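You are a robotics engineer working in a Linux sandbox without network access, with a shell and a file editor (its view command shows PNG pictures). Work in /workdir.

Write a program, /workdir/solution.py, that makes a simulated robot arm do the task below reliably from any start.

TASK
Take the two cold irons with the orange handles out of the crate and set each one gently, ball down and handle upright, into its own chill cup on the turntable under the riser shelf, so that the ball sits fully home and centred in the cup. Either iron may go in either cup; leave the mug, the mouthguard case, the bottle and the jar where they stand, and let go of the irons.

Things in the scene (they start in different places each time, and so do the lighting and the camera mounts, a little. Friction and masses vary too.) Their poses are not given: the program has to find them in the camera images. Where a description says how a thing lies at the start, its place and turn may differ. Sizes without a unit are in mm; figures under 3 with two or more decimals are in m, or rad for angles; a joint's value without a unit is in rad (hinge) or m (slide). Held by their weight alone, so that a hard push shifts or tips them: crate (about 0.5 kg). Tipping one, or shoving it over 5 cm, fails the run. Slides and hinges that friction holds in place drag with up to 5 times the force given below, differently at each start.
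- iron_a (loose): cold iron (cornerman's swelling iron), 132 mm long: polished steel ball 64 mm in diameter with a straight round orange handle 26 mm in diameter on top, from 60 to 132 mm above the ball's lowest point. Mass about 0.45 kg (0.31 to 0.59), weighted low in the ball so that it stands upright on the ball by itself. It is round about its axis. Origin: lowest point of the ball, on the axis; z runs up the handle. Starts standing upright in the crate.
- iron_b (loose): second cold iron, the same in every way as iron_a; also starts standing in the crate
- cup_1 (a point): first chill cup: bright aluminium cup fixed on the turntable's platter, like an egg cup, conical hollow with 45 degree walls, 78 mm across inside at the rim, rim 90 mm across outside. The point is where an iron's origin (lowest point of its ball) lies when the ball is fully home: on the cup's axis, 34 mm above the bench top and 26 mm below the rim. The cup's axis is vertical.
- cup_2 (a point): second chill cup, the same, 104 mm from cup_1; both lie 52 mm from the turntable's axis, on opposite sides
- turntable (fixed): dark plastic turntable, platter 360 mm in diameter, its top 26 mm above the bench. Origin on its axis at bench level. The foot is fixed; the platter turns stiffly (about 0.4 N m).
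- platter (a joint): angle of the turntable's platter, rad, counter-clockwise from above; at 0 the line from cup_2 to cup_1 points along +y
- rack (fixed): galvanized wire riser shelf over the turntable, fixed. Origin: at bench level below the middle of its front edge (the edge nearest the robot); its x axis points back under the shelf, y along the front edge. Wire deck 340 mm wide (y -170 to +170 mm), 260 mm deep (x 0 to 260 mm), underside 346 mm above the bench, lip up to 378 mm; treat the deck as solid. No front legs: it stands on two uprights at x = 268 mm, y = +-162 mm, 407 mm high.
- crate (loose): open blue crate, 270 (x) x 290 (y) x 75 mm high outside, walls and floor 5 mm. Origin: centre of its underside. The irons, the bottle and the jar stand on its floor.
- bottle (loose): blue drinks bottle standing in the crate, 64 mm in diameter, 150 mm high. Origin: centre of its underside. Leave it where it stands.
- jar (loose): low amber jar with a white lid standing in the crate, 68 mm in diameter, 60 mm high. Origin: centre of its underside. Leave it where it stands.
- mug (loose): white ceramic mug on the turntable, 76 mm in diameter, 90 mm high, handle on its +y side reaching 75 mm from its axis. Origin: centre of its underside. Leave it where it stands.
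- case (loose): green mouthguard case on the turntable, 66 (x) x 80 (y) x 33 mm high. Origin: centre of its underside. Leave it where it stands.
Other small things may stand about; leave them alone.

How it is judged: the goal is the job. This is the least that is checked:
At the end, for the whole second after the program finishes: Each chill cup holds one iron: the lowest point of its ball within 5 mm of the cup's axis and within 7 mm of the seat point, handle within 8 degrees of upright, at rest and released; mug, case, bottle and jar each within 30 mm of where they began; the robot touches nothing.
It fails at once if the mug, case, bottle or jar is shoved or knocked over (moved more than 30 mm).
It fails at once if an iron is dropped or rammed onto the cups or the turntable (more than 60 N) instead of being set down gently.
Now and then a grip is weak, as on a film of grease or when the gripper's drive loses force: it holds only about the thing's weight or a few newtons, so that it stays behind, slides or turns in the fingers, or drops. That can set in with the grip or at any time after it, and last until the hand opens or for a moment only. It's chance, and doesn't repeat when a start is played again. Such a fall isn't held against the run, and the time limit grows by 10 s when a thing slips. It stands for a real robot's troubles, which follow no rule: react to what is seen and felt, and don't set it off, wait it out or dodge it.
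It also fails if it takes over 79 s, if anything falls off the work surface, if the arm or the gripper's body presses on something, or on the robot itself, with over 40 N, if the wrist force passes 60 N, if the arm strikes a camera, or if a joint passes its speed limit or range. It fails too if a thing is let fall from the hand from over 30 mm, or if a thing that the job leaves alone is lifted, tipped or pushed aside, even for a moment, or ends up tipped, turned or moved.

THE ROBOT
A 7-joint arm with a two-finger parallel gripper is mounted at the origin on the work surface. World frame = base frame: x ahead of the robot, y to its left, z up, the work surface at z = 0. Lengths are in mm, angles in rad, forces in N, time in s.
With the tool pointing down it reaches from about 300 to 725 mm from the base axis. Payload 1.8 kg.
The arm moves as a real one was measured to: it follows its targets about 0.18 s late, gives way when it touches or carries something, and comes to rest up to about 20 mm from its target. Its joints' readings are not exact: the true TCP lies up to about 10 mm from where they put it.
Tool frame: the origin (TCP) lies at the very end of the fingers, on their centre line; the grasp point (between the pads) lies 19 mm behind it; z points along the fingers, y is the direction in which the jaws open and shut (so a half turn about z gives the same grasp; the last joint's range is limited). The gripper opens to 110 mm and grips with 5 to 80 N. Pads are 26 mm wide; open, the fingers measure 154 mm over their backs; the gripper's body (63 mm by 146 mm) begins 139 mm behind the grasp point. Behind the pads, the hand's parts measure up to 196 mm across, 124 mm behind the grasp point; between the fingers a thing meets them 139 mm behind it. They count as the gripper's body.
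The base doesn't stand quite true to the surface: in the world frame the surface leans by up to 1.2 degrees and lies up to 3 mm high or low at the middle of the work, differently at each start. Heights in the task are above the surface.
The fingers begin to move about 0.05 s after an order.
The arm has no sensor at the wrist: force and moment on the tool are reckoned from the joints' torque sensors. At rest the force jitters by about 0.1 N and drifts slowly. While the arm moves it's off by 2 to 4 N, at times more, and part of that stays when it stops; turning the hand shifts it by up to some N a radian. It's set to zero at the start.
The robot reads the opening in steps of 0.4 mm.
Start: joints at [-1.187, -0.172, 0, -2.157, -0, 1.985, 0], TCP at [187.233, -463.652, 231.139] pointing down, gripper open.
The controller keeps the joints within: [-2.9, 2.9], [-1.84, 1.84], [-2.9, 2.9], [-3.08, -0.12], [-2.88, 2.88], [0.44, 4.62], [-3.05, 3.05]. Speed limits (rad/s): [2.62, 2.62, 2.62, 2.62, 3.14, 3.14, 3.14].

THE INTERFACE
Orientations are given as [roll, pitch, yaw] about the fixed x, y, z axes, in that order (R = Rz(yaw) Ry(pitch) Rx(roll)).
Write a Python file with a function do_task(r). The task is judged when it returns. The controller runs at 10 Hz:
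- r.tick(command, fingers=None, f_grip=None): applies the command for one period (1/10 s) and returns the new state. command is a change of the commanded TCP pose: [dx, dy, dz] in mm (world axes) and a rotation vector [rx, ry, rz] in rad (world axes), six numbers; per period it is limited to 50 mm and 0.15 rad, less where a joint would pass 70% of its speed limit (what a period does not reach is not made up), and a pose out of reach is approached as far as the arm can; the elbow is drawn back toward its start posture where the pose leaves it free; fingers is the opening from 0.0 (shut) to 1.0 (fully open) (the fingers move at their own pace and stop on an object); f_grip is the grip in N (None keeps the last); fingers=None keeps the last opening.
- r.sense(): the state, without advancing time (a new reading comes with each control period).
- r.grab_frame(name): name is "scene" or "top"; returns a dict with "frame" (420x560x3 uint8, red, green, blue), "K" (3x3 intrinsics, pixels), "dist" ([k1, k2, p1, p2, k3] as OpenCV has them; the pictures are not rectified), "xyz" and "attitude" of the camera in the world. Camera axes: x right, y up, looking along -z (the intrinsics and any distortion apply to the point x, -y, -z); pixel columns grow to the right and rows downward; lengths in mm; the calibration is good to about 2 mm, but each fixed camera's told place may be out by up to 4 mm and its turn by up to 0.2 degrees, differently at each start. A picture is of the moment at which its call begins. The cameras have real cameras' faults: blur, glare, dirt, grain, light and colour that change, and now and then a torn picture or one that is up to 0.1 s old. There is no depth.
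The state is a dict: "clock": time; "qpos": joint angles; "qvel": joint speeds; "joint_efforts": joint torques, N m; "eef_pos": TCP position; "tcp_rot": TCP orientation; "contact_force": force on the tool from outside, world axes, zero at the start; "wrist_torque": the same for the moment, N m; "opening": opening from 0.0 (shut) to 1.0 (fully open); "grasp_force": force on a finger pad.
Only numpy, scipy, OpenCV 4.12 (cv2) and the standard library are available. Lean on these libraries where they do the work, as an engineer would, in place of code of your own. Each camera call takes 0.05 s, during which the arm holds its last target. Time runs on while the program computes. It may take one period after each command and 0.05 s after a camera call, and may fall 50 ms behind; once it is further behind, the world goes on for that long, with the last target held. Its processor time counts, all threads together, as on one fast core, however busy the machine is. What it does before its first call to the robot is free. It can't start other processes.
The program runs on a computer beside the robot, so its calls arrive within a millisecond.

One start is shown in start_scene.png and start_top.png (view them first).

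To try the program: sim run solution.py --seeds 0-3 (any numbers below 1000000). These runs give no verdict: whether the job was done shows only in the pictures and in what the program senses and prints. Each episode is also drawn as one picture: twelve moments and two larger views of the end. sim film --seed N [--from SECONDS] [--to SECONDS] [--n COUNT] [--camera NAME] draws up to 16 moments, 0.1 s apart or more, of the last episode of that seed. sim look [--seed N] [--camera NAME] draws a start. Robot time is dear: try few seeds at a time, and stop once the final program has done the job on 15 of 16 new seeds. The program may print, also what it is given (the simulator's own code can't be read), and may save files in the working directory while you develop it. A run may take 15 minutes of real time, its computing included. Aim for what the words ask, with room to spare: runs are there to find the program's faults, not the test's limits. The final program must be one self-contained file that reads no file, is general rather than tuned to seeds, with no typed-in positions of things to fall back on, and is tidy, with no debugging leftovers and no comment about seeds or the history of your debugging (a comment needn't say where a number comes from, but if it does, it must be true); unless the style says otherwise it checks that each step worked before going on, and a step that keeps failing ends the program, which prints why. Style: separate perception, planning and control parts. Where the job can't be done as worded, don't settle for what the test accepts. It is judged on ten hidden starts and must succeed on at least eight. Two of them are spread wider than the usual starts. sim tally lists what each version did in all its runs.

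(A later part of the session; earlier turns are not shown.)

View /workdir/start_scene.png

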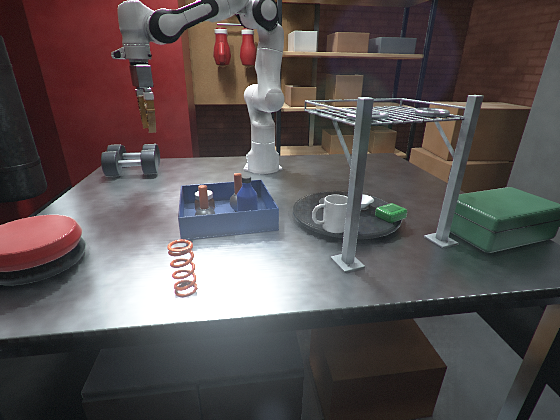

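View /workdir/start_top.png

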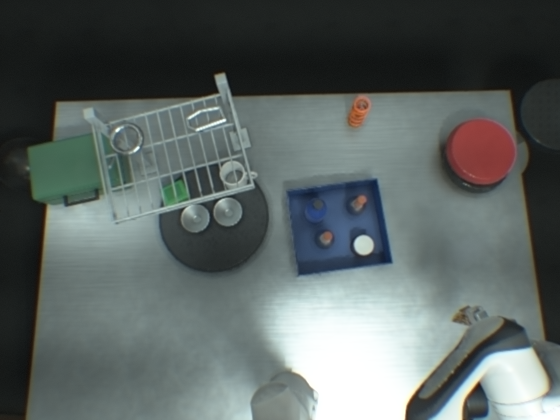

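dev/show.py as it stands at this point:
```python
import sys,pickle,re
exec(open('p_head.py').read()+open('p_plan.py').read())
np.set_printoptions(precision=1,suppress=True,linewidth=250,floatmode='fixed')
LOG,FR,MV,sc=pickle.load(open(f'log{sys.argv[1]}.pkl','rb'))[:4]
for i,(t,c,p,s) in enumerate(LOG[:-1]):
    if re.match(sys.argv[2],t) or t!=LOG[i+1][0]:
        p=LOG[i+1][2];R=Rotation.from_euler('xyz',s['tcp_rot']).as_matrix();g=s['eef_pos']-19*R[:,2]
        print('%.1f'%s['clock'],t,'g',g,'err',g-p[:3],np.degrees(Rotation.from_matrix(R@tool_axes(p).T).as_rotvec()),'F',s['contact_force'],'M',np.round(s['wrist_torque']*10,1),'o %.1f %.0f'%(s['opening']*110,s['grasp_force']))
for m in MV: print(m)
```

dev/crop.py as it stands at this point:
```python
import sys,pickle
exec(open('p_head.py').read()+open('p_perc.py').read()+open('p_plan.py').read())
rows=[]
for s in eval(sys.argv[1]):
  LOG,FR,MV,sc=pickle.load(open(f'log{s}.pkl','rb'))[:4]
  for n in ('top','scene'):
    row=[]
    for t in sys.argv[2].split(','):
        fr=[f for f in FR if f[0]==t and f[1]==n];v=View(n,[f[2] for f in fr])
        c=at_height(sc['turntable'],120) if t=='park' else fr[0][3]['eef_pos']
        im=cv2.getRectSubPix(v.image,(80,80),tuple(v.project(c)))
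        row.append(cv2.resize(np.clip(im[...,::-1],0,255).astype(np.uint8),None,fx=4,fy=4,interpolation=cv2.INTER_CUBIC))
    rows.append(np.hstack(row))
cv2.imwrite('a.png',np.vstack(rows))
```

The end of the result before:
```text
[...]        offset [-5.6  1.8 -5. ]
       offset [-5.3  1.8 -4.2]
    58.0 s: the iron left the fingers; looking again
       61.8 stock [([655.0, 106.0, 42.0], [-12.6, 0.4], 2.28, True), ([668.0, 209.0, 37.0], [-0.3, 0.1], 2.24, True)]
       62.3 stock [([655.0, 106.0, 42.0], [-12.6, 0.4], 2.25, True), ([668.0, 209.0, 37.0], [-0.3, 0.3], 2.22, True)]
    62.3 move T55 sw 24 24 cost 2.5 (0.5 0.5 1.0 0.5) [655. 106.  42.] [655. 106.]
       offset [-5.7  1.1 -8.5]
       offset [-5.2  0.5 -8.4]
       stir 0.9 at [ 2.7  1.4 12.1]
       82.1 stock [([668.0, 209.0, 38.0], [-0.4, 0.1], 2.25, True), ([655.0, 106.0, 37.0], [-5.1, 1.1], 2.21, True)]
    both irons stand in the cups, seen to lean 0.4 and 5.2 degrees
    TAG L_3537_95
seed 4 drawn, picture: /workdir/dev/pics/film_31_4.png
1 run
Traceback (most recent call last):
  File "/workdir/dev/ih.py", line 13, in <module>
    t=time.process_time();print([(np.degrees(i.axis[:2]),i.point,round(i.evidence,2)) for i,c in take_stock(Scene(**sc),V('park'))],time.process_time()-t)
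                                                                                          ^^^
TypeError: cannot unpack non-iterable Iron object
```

```bash
cd /workdir/dev; python3 show.py 4 '[34]seat|3pick.set_j|4pick.set_j|3carry' | cut -c1-175 | awk 'NR>28'; cat > crop.py <<'E'
import sys,pickle,itertools
exec(open('p_head.py').read()+open('p_perc.py').read()+open('p_plan.py').read())
rows=[]
for s in eval(sys.argv[1]):
  LOG,FR,MV,sc=pickle.load(open(f'log{s}.pkl','rb'))[:4]
  tags=[t for t,_ in itertools.groupby(f[0] for f in FR)][1:]
  print(tags)
  for n in ('top','scene'):
    row=[]
    for t in tags[:11]:
        fr=[f for f in FR if f[0]==t and f[1]==n][-3:];v=View(n,[f[2] for f in fr])
        c=at_height(sc['turntable'],120) if 'insp' in t else fr[0][3]['eef_pos']
        im=cv2.getRectSubPix(v.image,(60,70),tuple(v.project(c)))
        row.append(cv2.resize(np.clip(im[...,::-1],0,255).astype(np.uint8),None,fx=3,fy=3,interpolation=cv2.INTER_CUBIC))
    rows.append(np.hstack(row))
W=max(r.shape[1] for r in rows)
cv2.imwrite('a.png',np.vstack([np.pad(r,((0,0),(0,W-r.shape[1]),(0,0))) for r in rows]))
E
python3 crop.py 4,5
```

View /workdir/dev/a.png

```text
['1pick.held_of', '1carry.held_of', '2pick.held_of', '2carry.held_of', '2inspect', '3pick.held_of', '3carry.held_of', '3inspect', '4pick.held_of', '4carry.held_of', '4inspect']
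['1pick.held_of', '1carry.held_of', '2pick.held_of', '2carry.held_of', '2inspect']
Traceback (most recent call last):
  File "/workdir/dev/show.py", line 2, in <module>
    exec(open('p_head.py').read()+open('p_plan.py').read())
    ~~~~^^^^^^^^^^^^^^^^^^^^^^^^^^^^^^^^^^^^^^^^^^^^^^^^^^^
  File "<string>", line 334, in <module>
  File "<string>", line 337, in Move
NameError: name 'Iron' is not defined
```

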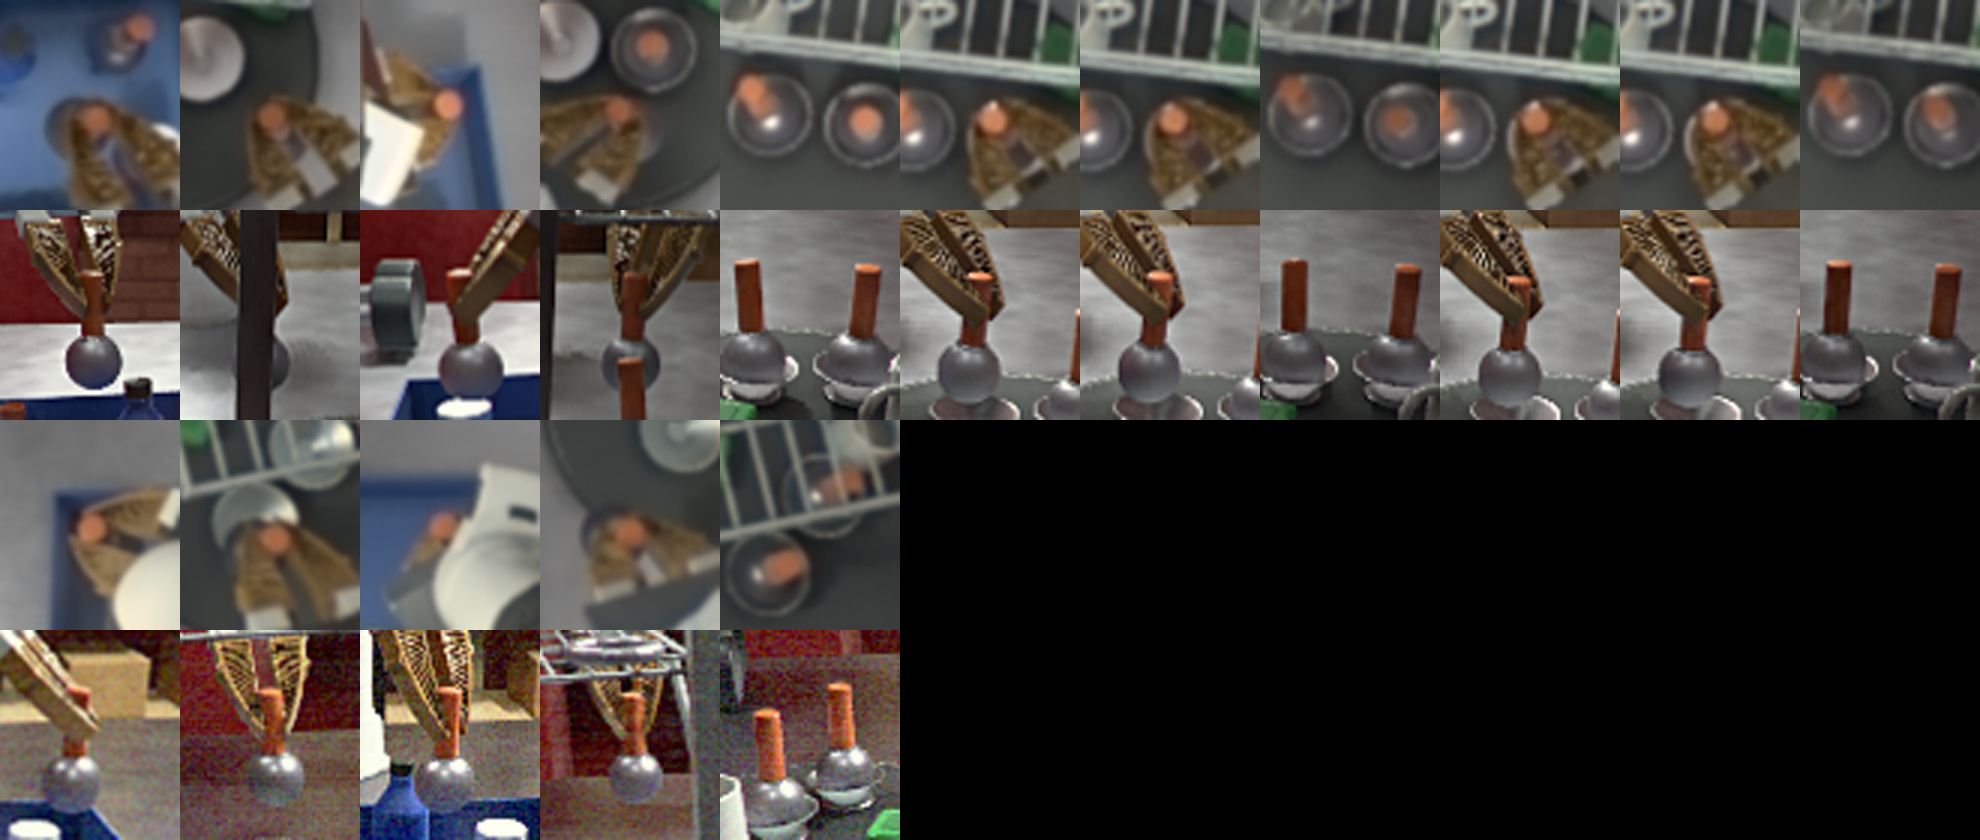

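```bash
cd /workdir/dev; sed -i "s/open('p_head.py').read()+open('p_plan.py')/open('p_head.py').read()+open('p_perc.py').read()+open('p_plan.py')/" show.py; python3 show.py 4 '[34]seat|4pick$|3carry|1seat.rel' | cut -c1-175 | grep -E ' (1seat.rel|[34])'
```

```text
4.3 1pick g [ 455.1 -245.7  226.5] err [-2.3  1.3  0.5] [-0.4 -0.6 -0.5] F [ 2.7 -1.5 -0.7] M [-7.2 14.7 -1.1] o 65.9 0
4.6 1pick.settle g [ 460.4 -246.3  224.5] err [ 3.0  0.7 -1.5] [-0.2 -0.4  0.5] F [ 2.7  0.1 -0.1] M [-5.7 14.2 -0.0] o 65.9 0
5.8 1pick g [ 456.1 -242.6  121.3] err [-3.2  3.8  3.2] [0.1 0.6 0.3] F [ 2.5  0.4 -0.6] M [-5.6 14.2  0.4] o 65.9 0
6.7 1pick.settle g [ 460.6 -249.1  114.0] err [ 1.3 -2.7 -4.1] [0.0 0.4 0.0] F [ 2.8 -1.4  0.5] M [-7.6 13.2 -1.1] o 65.9 0
7.0 1pick.set_jaw g [ 461.0 -248.9  114.6] err [ 1.7 -2.6 -3.5] [0.0 0.2 0.1] F [ 3.1 -1.4 -1.2] M [-8.5 17.0 -0.8] o 22.4 69
8.1 1pick g [ 463.9 -254.0  225.1] err [ 6.5 -7.0 -0.9] [-0.8 -0.8 -0.2] F [ 2.7 -0.4 -5.0] M [-9.7 25.9 -0.4] o 22.4 69
8.4 1pick.settle g [ 459.2 -249.3  232.7] err [ 1.8 -2.3  6.7] [-0.5 -0.8 -0.2] F [ 3.7  0.3 -4.7] M [-9.4 24.5  0.3] o 22.4 69
10.8 1carry g [549.5  21.7 206.3] err [-12.2   4.6   3.7] [ 0.9  0.5 -0.2] F [ 2.2  0.1 -5.6] M [-16.4  23.9  -0.6] o 22.4 70
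11.1 1carry.settle g [562.9  21.9 198.3] err [ 1.2  4.8 -4.3] [ 0.4  0.8 -0.0] F [ 3.7 -0.1 -4.7] M [-16.6  21.1  -0.9] o 22.4 69
12.6 1carry g [634.5  87.4 190.0] err [-3.1 -4.4 -0.3] [0.1 0.2 0.0] F [ 3.6  0.1 -5.3] M [-16.6  21.6  -0.5] o 22.4 70
13.6 1seat.settle g [661.5 100.9 167.7] err [ 4.0  0.7 -4.6] [-0.0  0.2  0.0] F [ 3.3  0.2 -5.1] M [-16.2  21.8  -0.5] o 22.4 69
13.8 1seat g [662.0  99.5 168.0] err [ 4.5 -0.6 -4.3] [-0.1  0.2 -0.1] F [ 3.7  0.9 -5.0] M [-15.2  21.1   0.3] o 22.4 69
15.9 1seat.lower_u g [661.6 105.1 142.8] err [ 9.5  4.6 16.7] [-0.1 -0.8 -0.9] F [-1.5  0.8  3.4] M [-2.1 18.6  8.6] o 22.4 69
17.1 1seat.stir g [659.2 104.5 142.1] err [21.6  3.2 20.5] [ 0.5 -1.6 -0.8] F [1.4 1.0 2.5] M [-2.6 11.4  4.5] o 22.4 70
18.4 1seat.release g [644.9  98.5 139.2] err [19.9  6.3 19.1] [-0.5 -0.5 -0.8] F [5.5 1.3 0.5] M [-6.4  8.2 -0.2] o 22.4 70
18.6 1seat.release g [644.1  97.9 138.9] err [18.5  5.6 18.4] [-0.1 -1.0 -0.7] F [5.0 1.1 0.6] M [-5.5  8.7  0.9] o 22.4 70
18.6 1seat.release g [644.1  97.8 138.9] err [18.0  5.4 18.0] [ 0.1 -1.2 -0.7] F [4.9 1.0 0.5] M [-6.2 10.2  0.9] o 22.4 70
18.8 1seat.release g [644.1  97.8 138.9] err [17.5  5.4 17.7] [ 0.1 -1.2 -0.7] F [4.6 1.0 0.4] M [-6.5 10.6  1.0] o 22.4 70
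18.9 1seat.release g [644.1  97.8 138.9] err [17.2  5.3 17.4] [ 0.1 -1.2 -0.7] F [4.7 1.2 0.3] M [-6.8 10.8  0.9] o 22.4 70
18.9 1seat.release g [644.1  97.8 138.9] err [16.8  5.2 17.1] [ 0.1 -1.2 -0.7] F [4.8 1.1 0.3] M [-6.6 10.7  0.9] o 22.4 70
19.1 1seat.release g [644.1  97.8 138.9] err [16.4  5.1 16.8] [ 0.1 -1.2 -0.7] F [4.8 1.0 0.3] M [-6.6 10.8  0.8] o 22.4 70
19.1 1seat.release g [644.1  97.8 138.9] err [16.0  5.1 16.5] [ 0.1 -1.2 -0.7] F [4.6 1.2 0.4] M [-6.3 10.9  1.1] o 22.4 70
19.2 1seat.release g [644.1  97.8 138.9] err [15.7  4.9 16.2] [ 0.1 -1.2 -0.7] F [4.6 1.4 0.3] M [-6.3 11.0  1.4] o 22.4 70
19.4 1seat.release g [644.1  97.8 138.9] err [15.3  4.7 15.9] [ 0.1 -1.2 -0.7] F [4.7 1.3 0.2] M [-6.4 10.9  1.2] o 22.4 70
19.4 1seat.release g [644.1  97.8 138.9] err [15.0  4.6 15.7] [ 0.1 -1.2 -0.7] F [4.5 1.2 0.1] M [-6.9 11.1  0.9] o 22.4 70
19.6 1seat.release g [644.1  97.8 138.9] err [14.7  4.5 15.5] [ 0.1 -1.2 -0.7] F [4.8 1.3 0.0] M [-7.1 11.2  0.8] o 22.4 70
19.6 1seat.release.set_jaw g [644.1  97.6 138.9] err [14.7  4.3 15.5] [ 0.1 -1.2 -0.7] F [ 3.1  0.2 -0.4] M [-10.8  15.2  -0.7] o 31.5 0
19.8 1seat.release.set_jaw g [644.5  95.2 138.9] err [15.1  1.9 15.4] [ 0.1 -1.2 -0.9] F [ 2.8 -0.1  0.1] M [-10.7  15.1  -0.9] o 51.2 0
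19.9 1seat.release.set_jaw g [644.8  92.7 138.9] err [15.4 -0.6 15.4] [ 0.0 -1.2 -1.1] F [ 2.4 -0.3  0.1] M [-10.6  15.5  -1.0] o 53.6 0
19.9 1seat.release.set_jaw g [645.0  91.5 138.9] err [0.0 0.0 0.0] [ 0.0 -1.2 -1.2] F [2.3 1.2 0.3] M [-9.1 15.4  0.8] o 54.0 0
24.8 2pick g [ 556.6 -314.2  218.5] err [ 3.3 -0.1 -7.5] [ 0.8 -0.4  0.0] F [ 1.3  1.9 -0.1] M [17.6  1.6  0.0] o 65.9 0
28.7 2pick g [ 558.1 -314.6  224.2] err [ 4.8 -0.5 -1.8] [ 0.0 -1.2  0.2] F [ 0.2  1.9 -3.5] M [26.5  5.7 -0.5] o 22.4 69
33.0 2carry.settle g [557.4 123.7 207.4] err [ 0.4  4.2 -2.8] [-0.2  0.1  0.5] F [ 0.4  0.2 -5.1] M [15.8 20.0  0.3] o 22.4 69
35.8 2seat g [668.8 209.3 165.6] err [-3.3  0.9  3.8] [ 0.1 -0.2  0.2] F [ 1.0  0.8 -3.7] M [ 8.7 22.3  0.7] o 22.4 69
39.7 2seat.stir g [670.9 207.6 144.1] err [16.1  1.9 21.4] [-0.6 -1.3  0.8] F [0.2 1.2 4.3] M [5.6 9.7 1.5] o 22.4 69
40.7 2seat.release g [670.3 208.1 144.4] err [20.3  2.8 10.3] [-0.7 -1.3  0.9] F [ 2.1 -0.4  0.2] M [ 4.1 11.6  0.2] o 22.4 69
41.1 2seat.release.set_jaw g [670.1 209.3 145.4] err [0.0 0.0 0.0] [-0.7 -1.3  0.9] F [ 1.9 -0.5 -0.2] M [ 4.6 11.9  0.7] o 54.0 0
52.6 3pick g [575.1  58.8 206.4] err [-5.3  1.4 -0.9] [ 0.4  0.6 -0.5] F [ 2.9 -0.8  0.2] M [-11.1  12.6  -1.6] o 65.9 0
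53.0 3pick.settle g [581.0  60.6 207.8] err [0.6 3.2 0.5] [-0.4 -0.7  1.8] F [ 2.8 -0.6  0.1] M [-11.2  12.4  -1.2] o 65.9 0
54.3 3pick g [638.8 102.6 146.4] err [-4.4  4.2  1.1] [-0.2  0.5  0.9] F [ 2.7 -0.9 -0.0] M [-12.9  15.2  -2.2] o 65.9 0
55.2 3pick.settle g [647.8  98.4 146.7] err [ 4.7 -0.1  1.4] [ 1.1 -0.4 -0.2] F [ 3.1  0.9 -0.4] M [-10.5  15.8   0.0] o 65.9 0
55.5 3pick.set_jaw g [647.1  96.6 146.6] err [ 3.9 -1.8  1.3] [-0.0 -0.2 -0.3] F [ 6.4  0.9 -2.1] M [-12.5  13.4  -4.5] o 22.4 70
56.3 3pick g [649.7 109.2 172.6] err [-4.8  3.3 -9.4] [ 1.5 -1.3  1.0] F [ 3.4 -0.4 -4.4] M [-18.5  23.3  -1.2] o 22.4 70
56.6 3pick.settle g [649.4 106.6 180.2] err [-5.1  0.7 -1.8] [-1.7  0.8  0.3] F [ 3.8 -0.7 -5.5] M [-18.3  23.0  -1.7] o 22.4 70
57.1 3carry g [649.6 104.4 180.1] err [-5.2 -1.3 -1.9] [-1.8  1.0 -0.3] F [ 4.0 -0.8 -5.9] M [-17.6  23.1  -1.4] o 22.4 70
57.2 3carry.settle g [649.6 104.3 180.1] err [-5.2 -1.4 -1.9] [-1.8  1.0 -0.3] F [ 3.7 -0.9 -5.9] M [-17.9  22.9  -1.5] o 22.4 70
57.3 3carry.settle g [649.6 104.2 180.0] err [-5.2 -1.5 -2.0] [-1.8  1.1 -0.3] F [ 3.7 -0.7 -5.8] M [-17.5  23.2  -1.2] o 22.4 70
57.4 3carry.settle g [649.6 103.5 179.5] err [-5.2 -2.2 -2.5] [-1.7  1.1 -0.4] F [ 4.0 -0.7 -6.2] M [-17.3  23.1  -1.3] o 22.4 70
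57.9 3carry g [650.9 101.1 179.2] err [-7.0 -3.3 -4.5] [-1.6  1.0 -1.0] F [ 4.5 -0.5 -2.8] M [-14.5  16.2  -1.8] o 21.0 37
58.0 3carry g [654.4 100.5 183.2] err [-8.5 -1.5 -3.0] [-1.6  0.5 -2.1] F [ 2.7 -0.1 -0.6] M [-10.1  13.0  -0.4] o 5.3 0
62.0 3inspect g [190.0 439.1 257.3] err [-2.0 10.1 -2.7] [-1.5  0.3 -0.1] F [ 5.4  0.6 -0.1] M [ 2.1 -7.7  3.5] o 65.9 0
62.7 4pick g [190.2 439.0 258.1] err [-6.1 10.5 -2.0] [-1.7  0.3 -0.2] F [4.2 0.8 0.4] M [ 2.2 -5.5  2.7] o 65.9 0
62.8 4pick g [192.5 438.7 258.1] err [-12.3  11.4  -2.1] [-2.1  0.2 -0.3] F [3.1 1.7 0.6] M [ 3.1 -4.2  2.5] o 65.9 0
62.9 4pick g [198.6 437.9 258.7] err [-19.0  12.4  -1.7] [-2.6 -0.1 -0.5] F [3.1 0.2 0.1] M [ 1.2 -3.8  2.5] o 65.9 0
63.0 4pick g [208.9 435.9 260.0] err [-25.7  13.5  -0.7] [-3.0 -0.3 -0.9] F [ 2.8  1.3 -0.1] M [ 2.4 -3.4  2.4] o 65.9 0
63.1 4pick g [222.6 432.7 261.4] err [-33.0  14.9   0.4] [-3.5 -0.3 -1.7] F [ 3.2  2.5 -0.2] M [ 4.1 -3.7  2.7] o 65.9 0
63.2 4pick g [239.9 427.6 262.9] err [-40.6  16.6   1.5] [-4.1 -0.1 -2.4] F [4.0 2.4 0.6] M [ 3.3 -5.2  3.2] o 65.9 0
63.3 4pick g [261.8 419.0 264.3] err [-46.0  17.2   2.4] [-4.7  0.3 -2.7] F [ 3.1  1.3 -0.2] M [ 2.1 -3.6  2.4] o 65.9 0
63.4 4pick g [287.9 407.3 265.3] err [-46.6  16.3   3.0] [-5.1  0.7 -2.8] F [3.2 2.2 0.4] M [ 2.2 -3.7  2.2] o 65.9 0
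63.5 4pick g [316.5 395.2 266.1] err [-44.1  16.7   3.3] [-5.0  1.1 -2.7] F [ 4.5  2.4 -0.2] M [ 2.6 -5.3  2.7] o 65.9 0
63.6 4pick g [345.1 382.3 266.4] err [-40.9  17.6   3.2] [-4.6  1.4 -2.5] F [ 4.5  2.4 -0.4] M [ 2.1 -5.1  2.2] o 65.9 0
63.7 4pick g [372.0 368.5 266.2] err [-38.3  18.4   4.9] [-4.3  1.8 -2.2] F [ 6.5  1.9 -0.4] M [ 0.6 -8.2  2.7] o 65.9 0
63.8 4pick g [397.5 354.3 265.4] err [-35.0  18.5  11.0] [-4.6  2.3 -1.7] F [5.0 1.9 1.1] M [-0.8 -6.0  2.0] o 65.9 0
63.9 4pick g [422.7 340.5 262.9] err [-30.8  19.4  17.0] [-4.8  2.5 -1.4] F [4.7 1.6 0.8] M [-1.7 -5.6  1.5] o 65.9 0
64.0 4pick g [446.5 326.2 256.5] err [-27.3  20.8  19.1] [-4.8  2.4 -1.1] F [4.1 1.2 1.6] M [-3.5 -4.6  0.9] o 65.9 0
64.1 4pick g [468.0 310.6 246.9] err [-25.4  21.9  17.9] [-4.8  2.3 -0.9] F [4.4 2.0 0.4] M [-3.2 -4.6  0.9] o 65.9 0
64.2 4pick g [487.4 293.9 236.1] err [-24.8  22.8  15.3] [-4.7  2.3 -0.7] F [ 5.0  1.1 -0.1] M [-5.5 -5.2  0.6] o 65.9 0
64.3 4pick g [505.5 276.3 225.4] err [-24.2  24.2  12.2] [-4.7  2.3 -0.1] F [4.4 1.4 0.8] M [-6.0 -4.3  0.5] o 65.9 0
64.4 4pick g [523.0 257.8 215.7] err [-18.2  24.9   5.5] [-4.9  2.3  2.6] F [ 5.0  1.8 -0.0] M [-6.8 -4.0  0.0] o 65.9 0
64.5 4pick g [539.0 239.4 208.2] err [-8.6 23.8 -1.9] [-4.6  2.4  5.3] F [ 6.6  2.2 -0.6] M [-6.9 -5.7 -0.4] o 65.9 0
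64.6 4pick g [551.0 222.1 204.9] err [-2.6 24.1 -5.2] [-4.0  2.3  6.7] F [ 5.4  0.7 -0.8] M [-9.9 -3.0 -1.1] o 65.9 0
64.7 4pick g [558.6 205.7 205.6] err [-0.1 24.5 -4.5] [-3.3  2.1  7.1] F [4.2 1.3 0.1] M [-9.6 -0.3 -0.8] o 65.9 0
64.8 4pick g [563.7 189.2 207.3] err [ 0.7 24.0 -2.9] [-2.8  1.5  7.3] F [ 5.6  0.5 -0.1] M [-11.0  -1.2  -1.2] o 65.9 0
64.9 4pick g [566.7 173.6 209.1] err [-0.0 23.4 -1.0] [-2.4  1.0  7.4] F [ 4.7  0.0 -0.6] M [-12.5   1.6  -1.5] o 65.9 0
65.0 4pick g [568.3 159.4 211.5] err [-1.5 23.3  1.4] [-1.8  0.5  7.4] F [ 4.1  0.2 -1.1] M [-12.3   3.9  -1.1] o 65.9 0
65.1 4pick g [569.4 146.2 213.6] err [-2.9 23.2  3.5] [-1.3  0.2  7.0] F [ 3.6 -0.2 -0.2] M [-12.9   5.1  -1.3] o 65.9 0
65.2 4pick g [570.4 133.6 214.8] err [-3.9 22.8  4.7] [-0.8  0.1  6.5] F [ 4.4  0.6 -0.0] M [-11.7   5.2  -1.0] o 65.9 0
65.3 4pick g [571.5 121.8 215.2] err [-4.5 22.0  5.0] [-0.5  0.0  5.9] F [ 3.5 -0.0  0.3] M [-12.0   6.9  -0.9] o 65.9 0
65.4 4pick g [572.6 110.6 214.9] err [-4.7 20.9  4.8] [-0.3  0.1  5.2] F [ 2.6  0.1 -0.3] M [-12.2   9.6  -0.5] o 65.9 0
65.5 4pick g [573.7 100.1 214.3] err [-4.6 19.3  4.1] [-0.2  0.1  4.5] F [4.6 1.3 0.6] M [-10.0   7.2  -0.4] o 65.9 0
65.6 4pick g [574.9  90.3 213.2] err [-4.2 17.3  3.1] [-0.2  0.2  3.8] F [ 3.1 -0.2 -0.1] M [-11.5  10.1  -1.1] o 65.9 0
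65.7 4pick g [576.0  81.4 212.1] err [-3.7 14.9  1.9] [-0.2  0.3  3.1] F [ 2.9 -0.5 -0.0] M [-11.9  11.2  -1.3] o 65.9 0
65.8 4pick g [576.9  73.3 210.9] err [-3.2 12.2  0.8] [-0.3  0.3  2.4] F [4.6 0.1 0.2] M [-10.3   9.4  -1.1] o 65.9 0
65.9 4pick g [577.7  66.4 209.8] err [-2.7  9.0 -0.3] [-0.3  0.2  1.7] F [ 2.4  0.5 -0.6] M [-9.9 13.2 -0.1] o 65.9 0
66.3 4pick.settle g [578.5  55.6 206.1] err [-1.9 -1.8 -4.1] [-0.2  0.1 -0.4] F [4.1 0.3 0.7] M [-9.4 10.3 -0.6] o 65.9 0
66.4 4pick g [578.5  55.4 206.0] err [-4.3 -3.8 -1.7] [-0.4  0.4 -0.5] F [4.0 0.5 0.4] M [-9.3 10.9 -0.6] o 65.9 0
66.5 4pick g [578.9  55.0 206.3] err [-8.8 -8.0  3.6] [-0.7  1.1 -0.6] F [3.7 0.4 0.3] M [-9.5 11.6 -0.5] o 65.9 0
66.6 4pick g [580.9  55.4 206.0] err [-12.8 -12.2   9.3] [-0.6  1.5 -1.0] F [ 3.3 -0.5  0.4] M [-9.9 12.1 -1.4] o 65.9 0
66.7 4pick g [583.6  59.2 201.8] err [-16.0 -13.2  11.1] [-0.1  1.9 -1.3] F [ 3.0 -1.5  0.8] M [-11.5  12.0  -2.3] o 65.9 0
66.8 4pick g [587.4  65.2 194.6] err [-18.0 -11.9  10.1] [ 0.3  2.2 -1.3] F [ 2.8 -0.5  0.1] M [-10.7  12.9  -1.0] o 65.9 0
66.9 4pick g [592.7  71.3 186.7] err [-18.5 -10.7   8.2] [ 0.2  2.4 -1.2] F [ 3.3 -0.6 -0.2] M [-11.1  13.0  -1.4] o 65.9 0
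67.0 4pick g [599.2  76.6 179.5] err [-17.8 -10.3   7.0] [-0.2  2.5 -1.1] F [ 2.4 -1.7 -0.3] M [-12.5  14.3  -2.3] o 65.9 0
67.1 4pick g [606.2  81.4 173.4] err [-16.5 -10.5   6.9] [-0.8  2.5 -1.0] F [ 3.3 -1.1 -0.2] M [-11.9  13.7  -2.1] o 65.9 0
67.2 4pick g [613.3  86.2 168.5] err [-15.0 -10.7   8.0] [-1.3  2.4 -0.9] F [ 3.3 -1.3 -0.7] M [-12.2  14.4  -2.4] o 65.9 0
67.3 4pick g [620.2  91.1 164.0] err [-13.4 -10.5   9.1] [-1.6  2.2 -0.7] F [ 2.9 -0.8 -0.1] M [-11.7  14.3  -2.0] o 65.9 0
67.4 4pick g [626.7  96.1 159.2] err [-11.1  -9.3   8.7] [-1.6  2.0 -0.6] F [ 3.3 -1.4 -0.3] M [-12.4  14.5  -2.6] o 65.9 0
67.5 4pick g [632.4 100.9 153.9] err [-7.5 -6.6  5.7] [-1.2  1.5 -0.4] F [ 2.8 -0.6  0.1] M [-11.3  14.6  -1.5] o 65.9 0
67.6 4pick g [637.1 105.1 148.6] err [-5.1  1.0  0.4] [-0.6  1.1 -0.4] F [ 2.9 -1.5 -0.1] M [-12.6  14.6  -2.6] o 65.9 0
67.7 4pick g [640.7 107.5 144.2] err [-3.6  6.7 -3.9] [-0.1  0.9 -0.3] F [ 3.5 -0.0 -1.1] M [-11.9  15.3  -1.3] o 65.9 0
67.8 4pick g [644.2 106.5 143.2] err [-0.9  6.8 -5.0] [ 0.3  0.7 -0.4] F [ 3.0 -0.2  0.1] M [-11.3  14.7  -1.1] o 65.9 0
68.7 4pick.settle g [649.4 100.3 149.2] err [4.4 0.7 1.1] [ 0.4 -0.9  0.1] F [3.1 0.2 0.0] M [-10.9  14.9  -0.9] o 65.9 0
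69.1 4pick.set_jaw g [648.8  99.9 150.0] err [3.8 0.3 1.8] [ 0.8 -0.7 -0.0] F [ 4.7 -0.7 -0.5] M [-13.7  12.3  -6.3] o 20.3 60
69.2 4pick g [648.8  99.1 149.9] err [ 3.1 -1.0 -0.6] [ 1.1 -1.3 -0.0] F [ 4.3 -0.1 -0.6] M [-12.6  13.7  -3.3] o 21.4 42
69.3 4pick g [649.0  98.4 150.3] err [ 2.0 -2.5 -4.9] [ 1.9 -2.4 -0.2] F [ 4.1 -0.1 -3.0] M [-15.7  20.0  -2.6] o 21.4 42
69.4 4pick g [648.9  98.1 150.3] err [ -0.1  -4.2 -11.9] [ 3.0 -3.7 -0.3] F [ 4.3 -0.9 -2.8] M [-16.7  17.4  -5.5] o 21.7 42
69.5 4pick g [648.9  99.2 151.5] err [ -1.9  -4.3 -17.4] [ 3.6 -4.1 -0.1] F [ 4.6 -2.2 -5.0] M [-21.5  20.9  -7.7] o 21.7 42
69.6 4pick g [649.5 101.4 155.6] err [ -2.9  -3.1 -18.9] [ 3.6 -3.6  0.4] F [ 3.6 -1.0 -6.2] M [-21.1  26.2  -3.0] o 20.3 70
69.7 4pick g [648.8 104.5 161.2] err [ -4.8  -0.8 -17.8] [ 3.1 -2.4  0.8] F [ 3.5  0.2 -6.3] M [-19.6  26.6  -0.5] o 20.0 70
69.8 4pick g [648.0 106.9 168.1] err [ -6.5   1.1 -13.9] [ 2.2 -1.4  1.0] F [ 3.0 -0.5 -4.7] M [-19.4  24.6  -1.0] o 20.3 70
70.1 4pick.settle g [648.2 106.7 180.4] err [-6.3  0.8 -1.6] [-0.9  0.7  0.6] F [ 3.5  0.5 -4.9] M [-16.7  22.7  -0.2] o 20.3 70
70.6 4carry g [649.3 103.6 180.5] err [-5.5 -2.1 -1.5] [-1.2  0.9 -0.1] F [ 3.5 -0.2 -5.0] M [-17.2  23.1  -1.0] o 20.3 70
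70.9 4carry.settle g [649.4 103.2 180.4] err [-5.4 -2.5 -1.6] [-1.2  0.9 -0.2] F [ 4.0 -0.5 -5.6] M [-17.5  22.7  -1.1] o 20.3 70
72.0 4carry g [650.6  82.0 187.5] err [ 10.9 -15.0  -2.9] [0.2 1.1 1.2] F [ 3.9 -2.5 -4.9] M [-21.9  22.0  -4.2] o 20.3 70
72.1 4seat g [647.7  87.6 189.9] err [  4.8 -10.7   2.4] [1.0 0.6 1.0] F [ 2.6 -0.3 -5.1] M [-18.1  23.3  -0.6] o 20.3 70
72.2 4seat g [644.8  94.5 190.3] err [-2.4 -5.6  6.6] [1.4 0.5 1.0] F [ 2.9 -1.4 -5.3] M [-20.2  23.4  -1.7] o 20.3 70
72.3 4seat g [644.1 100.7 189.1] err [-7.4 -1.2  9.3] [1.4 0.6 1.0] F [ 3.1 -1.6 -4.6] M [-20.0  22.7  -1.8] o 20.3 70
72.4 4seat g [644.8 105.2 185.7] err [-10.9   1.5   9.6] [1.5 0.7 0.9] F [ 3.1 -1.4 -4.3] M [-19.7  22.1  -2.2] o 20.3 70
72.5 4seat g [645.7 108.3 179.8] err [-14.0   3.0   7.4] [1.3 0.9 0.8] F [ 3.3 -0.4 -5.0] M [-18.7  23.0  -0.8] o 20.3 70
72.6 4seat.settle g [647.9 110.1 173.7] err [-11.8   4.7   1.2] [1.1 1.0 0.7] F [ 2.6  0.9 -5.3] M [-17.5  24.3   0.5] o 20.3 70
72.7 4seat.settle g [651.0 110.8 169.7] err [-8.7  5.4 -2.8] [0.9 1.0 0.6] F [ 3.7 -0.7 -4.3] M [-19.1  22.0  -1.5] o 20.3 70
72.8 4seat.settle g [654.1 110.4 168.7] err [-5.6  5.1 -3.7] [0.7 0.8 0.5] F [ 3.1 -0.6 -4.8] M [-19.0  23.0  -1.5] o 20.3 70
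72.9 4seat.settle g [657.0 109.0 169.4] err [-2.7  3.6 -3.1] [0.6 0.5 0.3] F [ 3.3 -1.9 -4.8] M [-20.3  23.1  -2.7] o 20.3 70
73.0 4seat.settle g [659.4 107.2 170.4] err [-0.3  1.8 -2.0] [0.4 0.2 0.2] F [ 3.9 -1.5 -4.8] M [-19.6  22.4  -2.6] o 20.3 70
73.1 4seat g [661.1 105.5 171.4] err [ 1.4  0.1 -1.1] [0.2 0.0 0.0] F [ 3.7 -1.3 -4.9] M [-19.1  22.8  -2.3] o 20.3 70
73.2 4seat g [661.9 104.5 171.9] err [ 2.2 -0.9 -0.5] [ 0.0 -0.1 -0.0] F [ 4.4 -0.7 -5.5] M [-18.5  22.6  -2.0] o 20.3 70
73.3 4seat g [662.0 104.1 172.0] err [ 2.4 -1.3 -0.4] [-0.1 -0.1 -0.0] F [ 4.2 -0.3 -5.9] M [-18.0  23.4  -1.2] o 20.3 70
73.4 4seat.lower_u g [662.0 104.1 171.8] err [ 2.4 -1.3  1.9] [-0.2 -0.1 -0.0] F [ 4.2 -0.1 -5.4] M [-17.6  23.0  -0.9] o 20.3 70
73.5 4seat.lower_u g [662.1 104.0 171.1] err [ 2.4 -1.4  3.6] [-0.2 -0.1 -0.0] F [ 4.2 -0.4 -4.8] M [-17.8  22.1  -1.3] o 20.3 70
73.6 4seat.lower_u g [662.0 103.8 169.1] err [ 2.3 -1.6  4.2] [-0.2 -0.1 -0.1] F [ 3.7 -0.2 -4.7] M [-17.2  22.3  -1.0] o 20.3 70
73.7 4seat.lower_u g [661.7 103.6 166.3] err [ 2.1 -1.8  3.9] [-0.2 -0.1 -0.2] F [ 3.1  0.3 -3.6] M [-16.8  22.6  -0.4] o 20.3 70
73.8 4seat.lower_u g [661.5 103.5 163.5] err [ 1.8 -1.9  3.6] [-0.3  0.0 -0.2] F [ 2.8 -0.9 -3.8] M [-18.0  23.0  -1.3] o 20.3 70
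73.9 4seat.lower_u g [661.3 103.5 160.9] err [ 1.6 -1.9  3.5] [-0.3  0.1 -0.3] F [ 3.1 -0.4 -3.9] M [-17.4  22.7  -1.1] o 20.3 70
74.0 4seat.lower_u g [661.2 103.4 158.4] err [ 1.5 -2.0  3.5] [-0.3  0.1 -0.3] F [ 2.9  0.0 -4.8] M [-17.1  23.8  -0.6] o 20.3 70
74.1 4seat.lower_u g [661.3 103.3 156.4] err [ 1.6 -2.1  4.0] [-0.3  0.1 -0.4] F [ 3.4  0.4 -4.0] M [-14.1  21.8   0.6] o 20.3 70
74.2 4seat.lower_u g [661.6 104.2 155.5] err [ 2.0 -1.1  5.6] [-0.3 -0.1 -0.4] F [ 2.9  0.6 -3.2] M [-13.4  21.5   1.3] o 20.3 70
74.3 4seat.lower_u g [661.9 105.4 154.4] err [ 2.2 -0.0  7.0] [-0.3 -0.2 -0.3] F [ 2.4  0.4 -2.6] M [-12.7  21.0   1.7] o 20.3 70
74.4 4seat.lower_u g [661.9 106.6 153.4] err [2.9 0.8 8.4] [-0.3 -0.3 -0.3] F [ 1.3  0.2 -1.8] M [-11.0  21.0   3.0] o 20.3 70
74.5 4seat.lower_u g [662.3 107.5 152.9] err [ 4.2  1.4 10.2] [-0.2 -0.6 -0.3] F [ 0.7 -0.3  0.1] M [-9.9 19.6  3.2] o 20.0 70
74.6 4seat.lower_u g [662.8 107.8 152.9] err [ 5.9  1.5 11.8] [-0.1 -0.8 -0.4] F [ 0.2 -0.0  1.3] M [-7.9 19.0  4.7] o 20.0 70
74.7 4seat.lower_u g [663.2 108.1 153.0] err [ 7.7  1.5 13.0] [-0.0 -1.1 -0.5] F [-0.6 -0.5  2.4] M [-7.3 18.7  5.1] o 20.0 70
74.8 4seat.lower_u g [663.6 108.3 153.0] err [ 9.6  1.6 13.7] [ 0.0 -1.2 -0.5] F [-1.7 -1.0  3.2] M [-7.2 19.4  5.5] o 20.0 70
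74.9 4seat.stir g [663.8 108.4 153.0] err [ 8.3  0.1 14.2] [ 0.1 -1.4 -0.5] F [-1.9 -0.9  3.3] M [-6.3 19.5  6.3] o 20.0 70
75.0 4seat.stir g [664.0 108.7 153.0] err [10.5 -2.1 14.7] [ 0.1 -1.5 -0.6] F [-2.3 -1.1  4.0] M [-6.9 19.0  5.3] o 20.0 70
75.1 4seat.stir g [664.3 109.3 153.0] err [14.8 -2.2 14.9] [ 0.1 -1.7 -0.6] F [-2.6 -2.4  4.6] M [-8.9 18.6  3.5] o 20.0 70
75.2 4seat.stir g [664.0 109.4 153.0] err [18.5 -0.7 14.9] [ 0.2 -1.9 -0.6] F [-2.6 -2.8  4.6] M [-10.3  18.5   2.0] o 20.0 70
75.3 4seat.stir g [662.4 108.9 152.8] err [20.3  1.3 14.7] [ 0.2 -2.1 -0.7] F [-0.2 -2.4  3.3] M [-10.6  16.2   0.7] o 20.0 70
75.4 4seat.stir g [660.6 108.5 152.5] err [20.6  3.9 14.9] [-0.1 -2.3 -0.6] F [ 0.4 -1.4  2.6] M [-9.7 14.8  0.7] o 20.0 70
75.5 4seat.stir g [659.1 108.1 152.4] err [19.7  6.2 15.4] [-0.3 -2.5 -0.3] F [2.7 0.7 1.8] M [-6.9 12.6  2.1] o 20.0 70
75.6 4seat.stir g [657.9 107.5 152.4] err [17.2  6.9 16.4] [-0.4 -2.6 -0.1] F [3.3 1.4 1.4] M [-4.9 12.2  3.6] o 20.0 70
75.7 4seat.stir g [657.2 107.0 152.3] err [14.3  6.4 17.4] [-0.4 -2.6  0.0] F [3.1 1.0 1.0] M [-4.0 11.5  3.7] o 20.3 70
75.8 4seat.stir g [657.0 106.8 152.2] err [11.9  5.0 18.5] [-0.4 -2.7  0.0] F [3.1 1.6 1.3] M [-2.8 11.1  4.6] o 20.3 70
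75.9 4seat.stir g [657.0 106.8 152.2] err [11.7  1.5 19.7] [-0.4 -2.7  0.0] F [3.0 1.4 2.0] M [-2.3 10.1  4.4] o 20.3 70
76.0 4seat.stir g [657.2 107.3 152.1] err [15.3 -0.5 20.5] [-0.3 -2.9  0.0] F [2.7 0.0 3.1] M [-4.7  8.4  1.7] o 20.0 70
76.1 4seat.release g [657.6 107.9 152.1] err [16.2 -0.2 19.1] [-0.2 -3.2 -0.0] F [ 1.4 -1.5  2.9] M [-6.8 10.3  0.4] o 20.0 70
76.2 4seat.release g [657.8 108.2 152.2] err [17.4  0.4 17.7] [-0.2 -3.4 -0.1] F [ 0.9 -1.3  3.7] M [-6.9 10.8  0.9] o 20.0 70
76.3 4seat.release g [657.8 108.1 152.3] err [18.6  0.5 16.2] [-0.1 -3.3 -0.1] F [ 1.2 -1.2  1.9] M [-8.3 14.2  1.5] o 20.0 70
76.4 4seat.release g [657.6 107.9 152.4] err [19.3  0.5 15.3] [-0.1 -3.3 -0.2] F [ 1.7 -1.2  0.7] M [-10.3  15.5   0.2] o 20.0 70
76.5 4seat.release g [657.1 107.7 152.4] err [19.7  0.4 14.7] [-0.1 -3.2 -0.2] F [ 2.6 -0.6 -0.0] M [-10.9  15.4  -0.0] o 20.0 70
76.6 4seat.release g [656.6 107.4 152.4] err [19.7  0.0 14.4] [-0.1 -3.1 -0.3] F [ 3.1 -0.5 -0.5] M [-11.1  14.9  -0.8] o 20.0 70
76.7 4seat.release g [656.1 107.2 152.4] err [19.6 -0.3 14.2] [-0.1 -3.1 -0.3] F [ 4.2 -0.3 -0.9] M [-11.3  14.1  -1.1] o 20.3 70
76.8 4seat.release.set_jaw g [655.7 107.1 152.4] err [19.1 -0.3 14.2] [-0.1 -3.0 -0.3] F [ 2.8 -0.2  0.4] M [-9.8 12.6 -0.7] o 29.4 0
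76.9 4seat.release.set_jaw g [655.5 106.9 152.8] err [19.0 -0.6 14.6] [-0.2 -3.0 -0.3] F [ 3.2 -0.0 -0.1] M [-9.6 13.2 -0.7] o 50.5 0
77.0 4seat.release.set_jaw g [655.5 106.4 153.2] err [18.9 -1.1 14.9] [-0.2 -3.0 -0.3] F [ 2.3  0.4 -0.6] M [-9.4 14.8  0.0] o 53.6 0
77.1 4seat.release.set_jaw g [655.4 105.8 153.4] err [0.0 0.0 0.0] [-0.3 -3.0 -0.3] F [ 2.5  0.4 -0.6] M [-9.6 14.7 -0.2] o 54.0 0
77.2 4seat g [655.2 105.3 153.4] err [ 2.8  1.7 -2.6] [-0.3 -3.0 -0.3] F [ 2.0 -0.0 -0.9] M [-10.1  15.7  -0.5] o 54.0 0
77.3 4seat g [654.5 106.2 154.2] err [ 8.1  6.8 -6.8] [-0.2 -3.0 -0.3] F [ 2.5  0.2 -0.3] M [-10.0  14.4  -0.5] o 54.0 0
77.4 4seat g [652.9 106.2 158.0] err [13.9 12.1 -9.4] [ 0.1 -3.1 -0.1] F [ 4.2  0.5 -2.2] M [-10.7  14.8  -0.8] o 54.0 0
77.5 4seat g [649.5 103.7 166.8] err [18.0 14.7 -6.8] [ 0.7 -3.5 -0.1] F [ 3.6  0.4 -0.3] M [-9.8 13.2 -0.6] o 54.0 0
77.6 4seat g [643.6  98.3 176.2] err [19.5 14.4 -3.7] [ 1.0 -3.5 -0.0] F [4.3 0.4 0.1] M [-9.4 11.8 -0.5] o 54.0 0
77.7 4seat g [636.0  91.0 184.5] err [19.5 12.0 -1.8] [ 0.9 -3.3 -0.0] F [ 3.5 -0.3 -0.3] M [-10.6  13.4  -1.4] o 54.0 0
77.8 4seat g [627.3  83.3 191.2] err [18.3  9.1 -1.3] [ 0.6 -2.8 -0.1] F [ 4.2 -0.7 -0.7] M [-11.0  12.7  -1.8] o 54.0 0
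77.9 4seat g [617.8  76.0 196.3] err [16.5  6.6 -2.6] [ 0.1 -2.2 -0.2] F [ 4.7 -0.9 -0.4] M [-10.7  11.6  -1.9] o 54.0 0
78.0 4seat g [608.1  68.5 199.6] err [14.5  3.8 -5.6] [-0.7 -1.5 -0.4] F [ 4.2 -0.5 -0.9] M [-10.3  12.3  -1.4] o 54.0 0
78.1 4seat g [598.6  61.4 201.4] err [11.5  0.6 -9.1] [-1.7 -0.7 -0.7] F [ 3.4  0.0 -0.2] M [-9.3 12.7 -0.6] o 54.0 0
78.2 4seat g [590.2  55.6 203.0] err [  8.0  -2.3 -11.5] [-2.4 -0.1 -0.9] F [4.2 0.6 0.4] M [-8.6 11.0 -0.1] o 54.0 0
78.3 4seat g [583.5  51.4 205.4] err [ 2.2 -5.9 -9.9] [-2.3  0.5 -1.3] F [3.0 0.7 0.1] M [-8.5 12.7  0.3] o 54.0 0
(array([ 457.4, -247.0,   12.1]), array([654.5, 105.9]), array([ 457.4, -247.0,  118.1,    0.3,    0.9]), array([654.5, 105.9, 140.0,   0.6,   0.9]))
(array([654.5, 105.9,  39.3]), array([654.5, 105.9]), array([654.5, 105.9, 145.3,   0.6,   1.0]), array([654.5, 105.9, 140.0,   0.6,   1.0]))
(array([654.5, 105.9,  42.1]), array([654.5, 105.9]), array([654.5, 105.9, 148.1,   0.6,   1.0]), array([654.5, 105.9, 140.0,   0.6,   1.0]))
```

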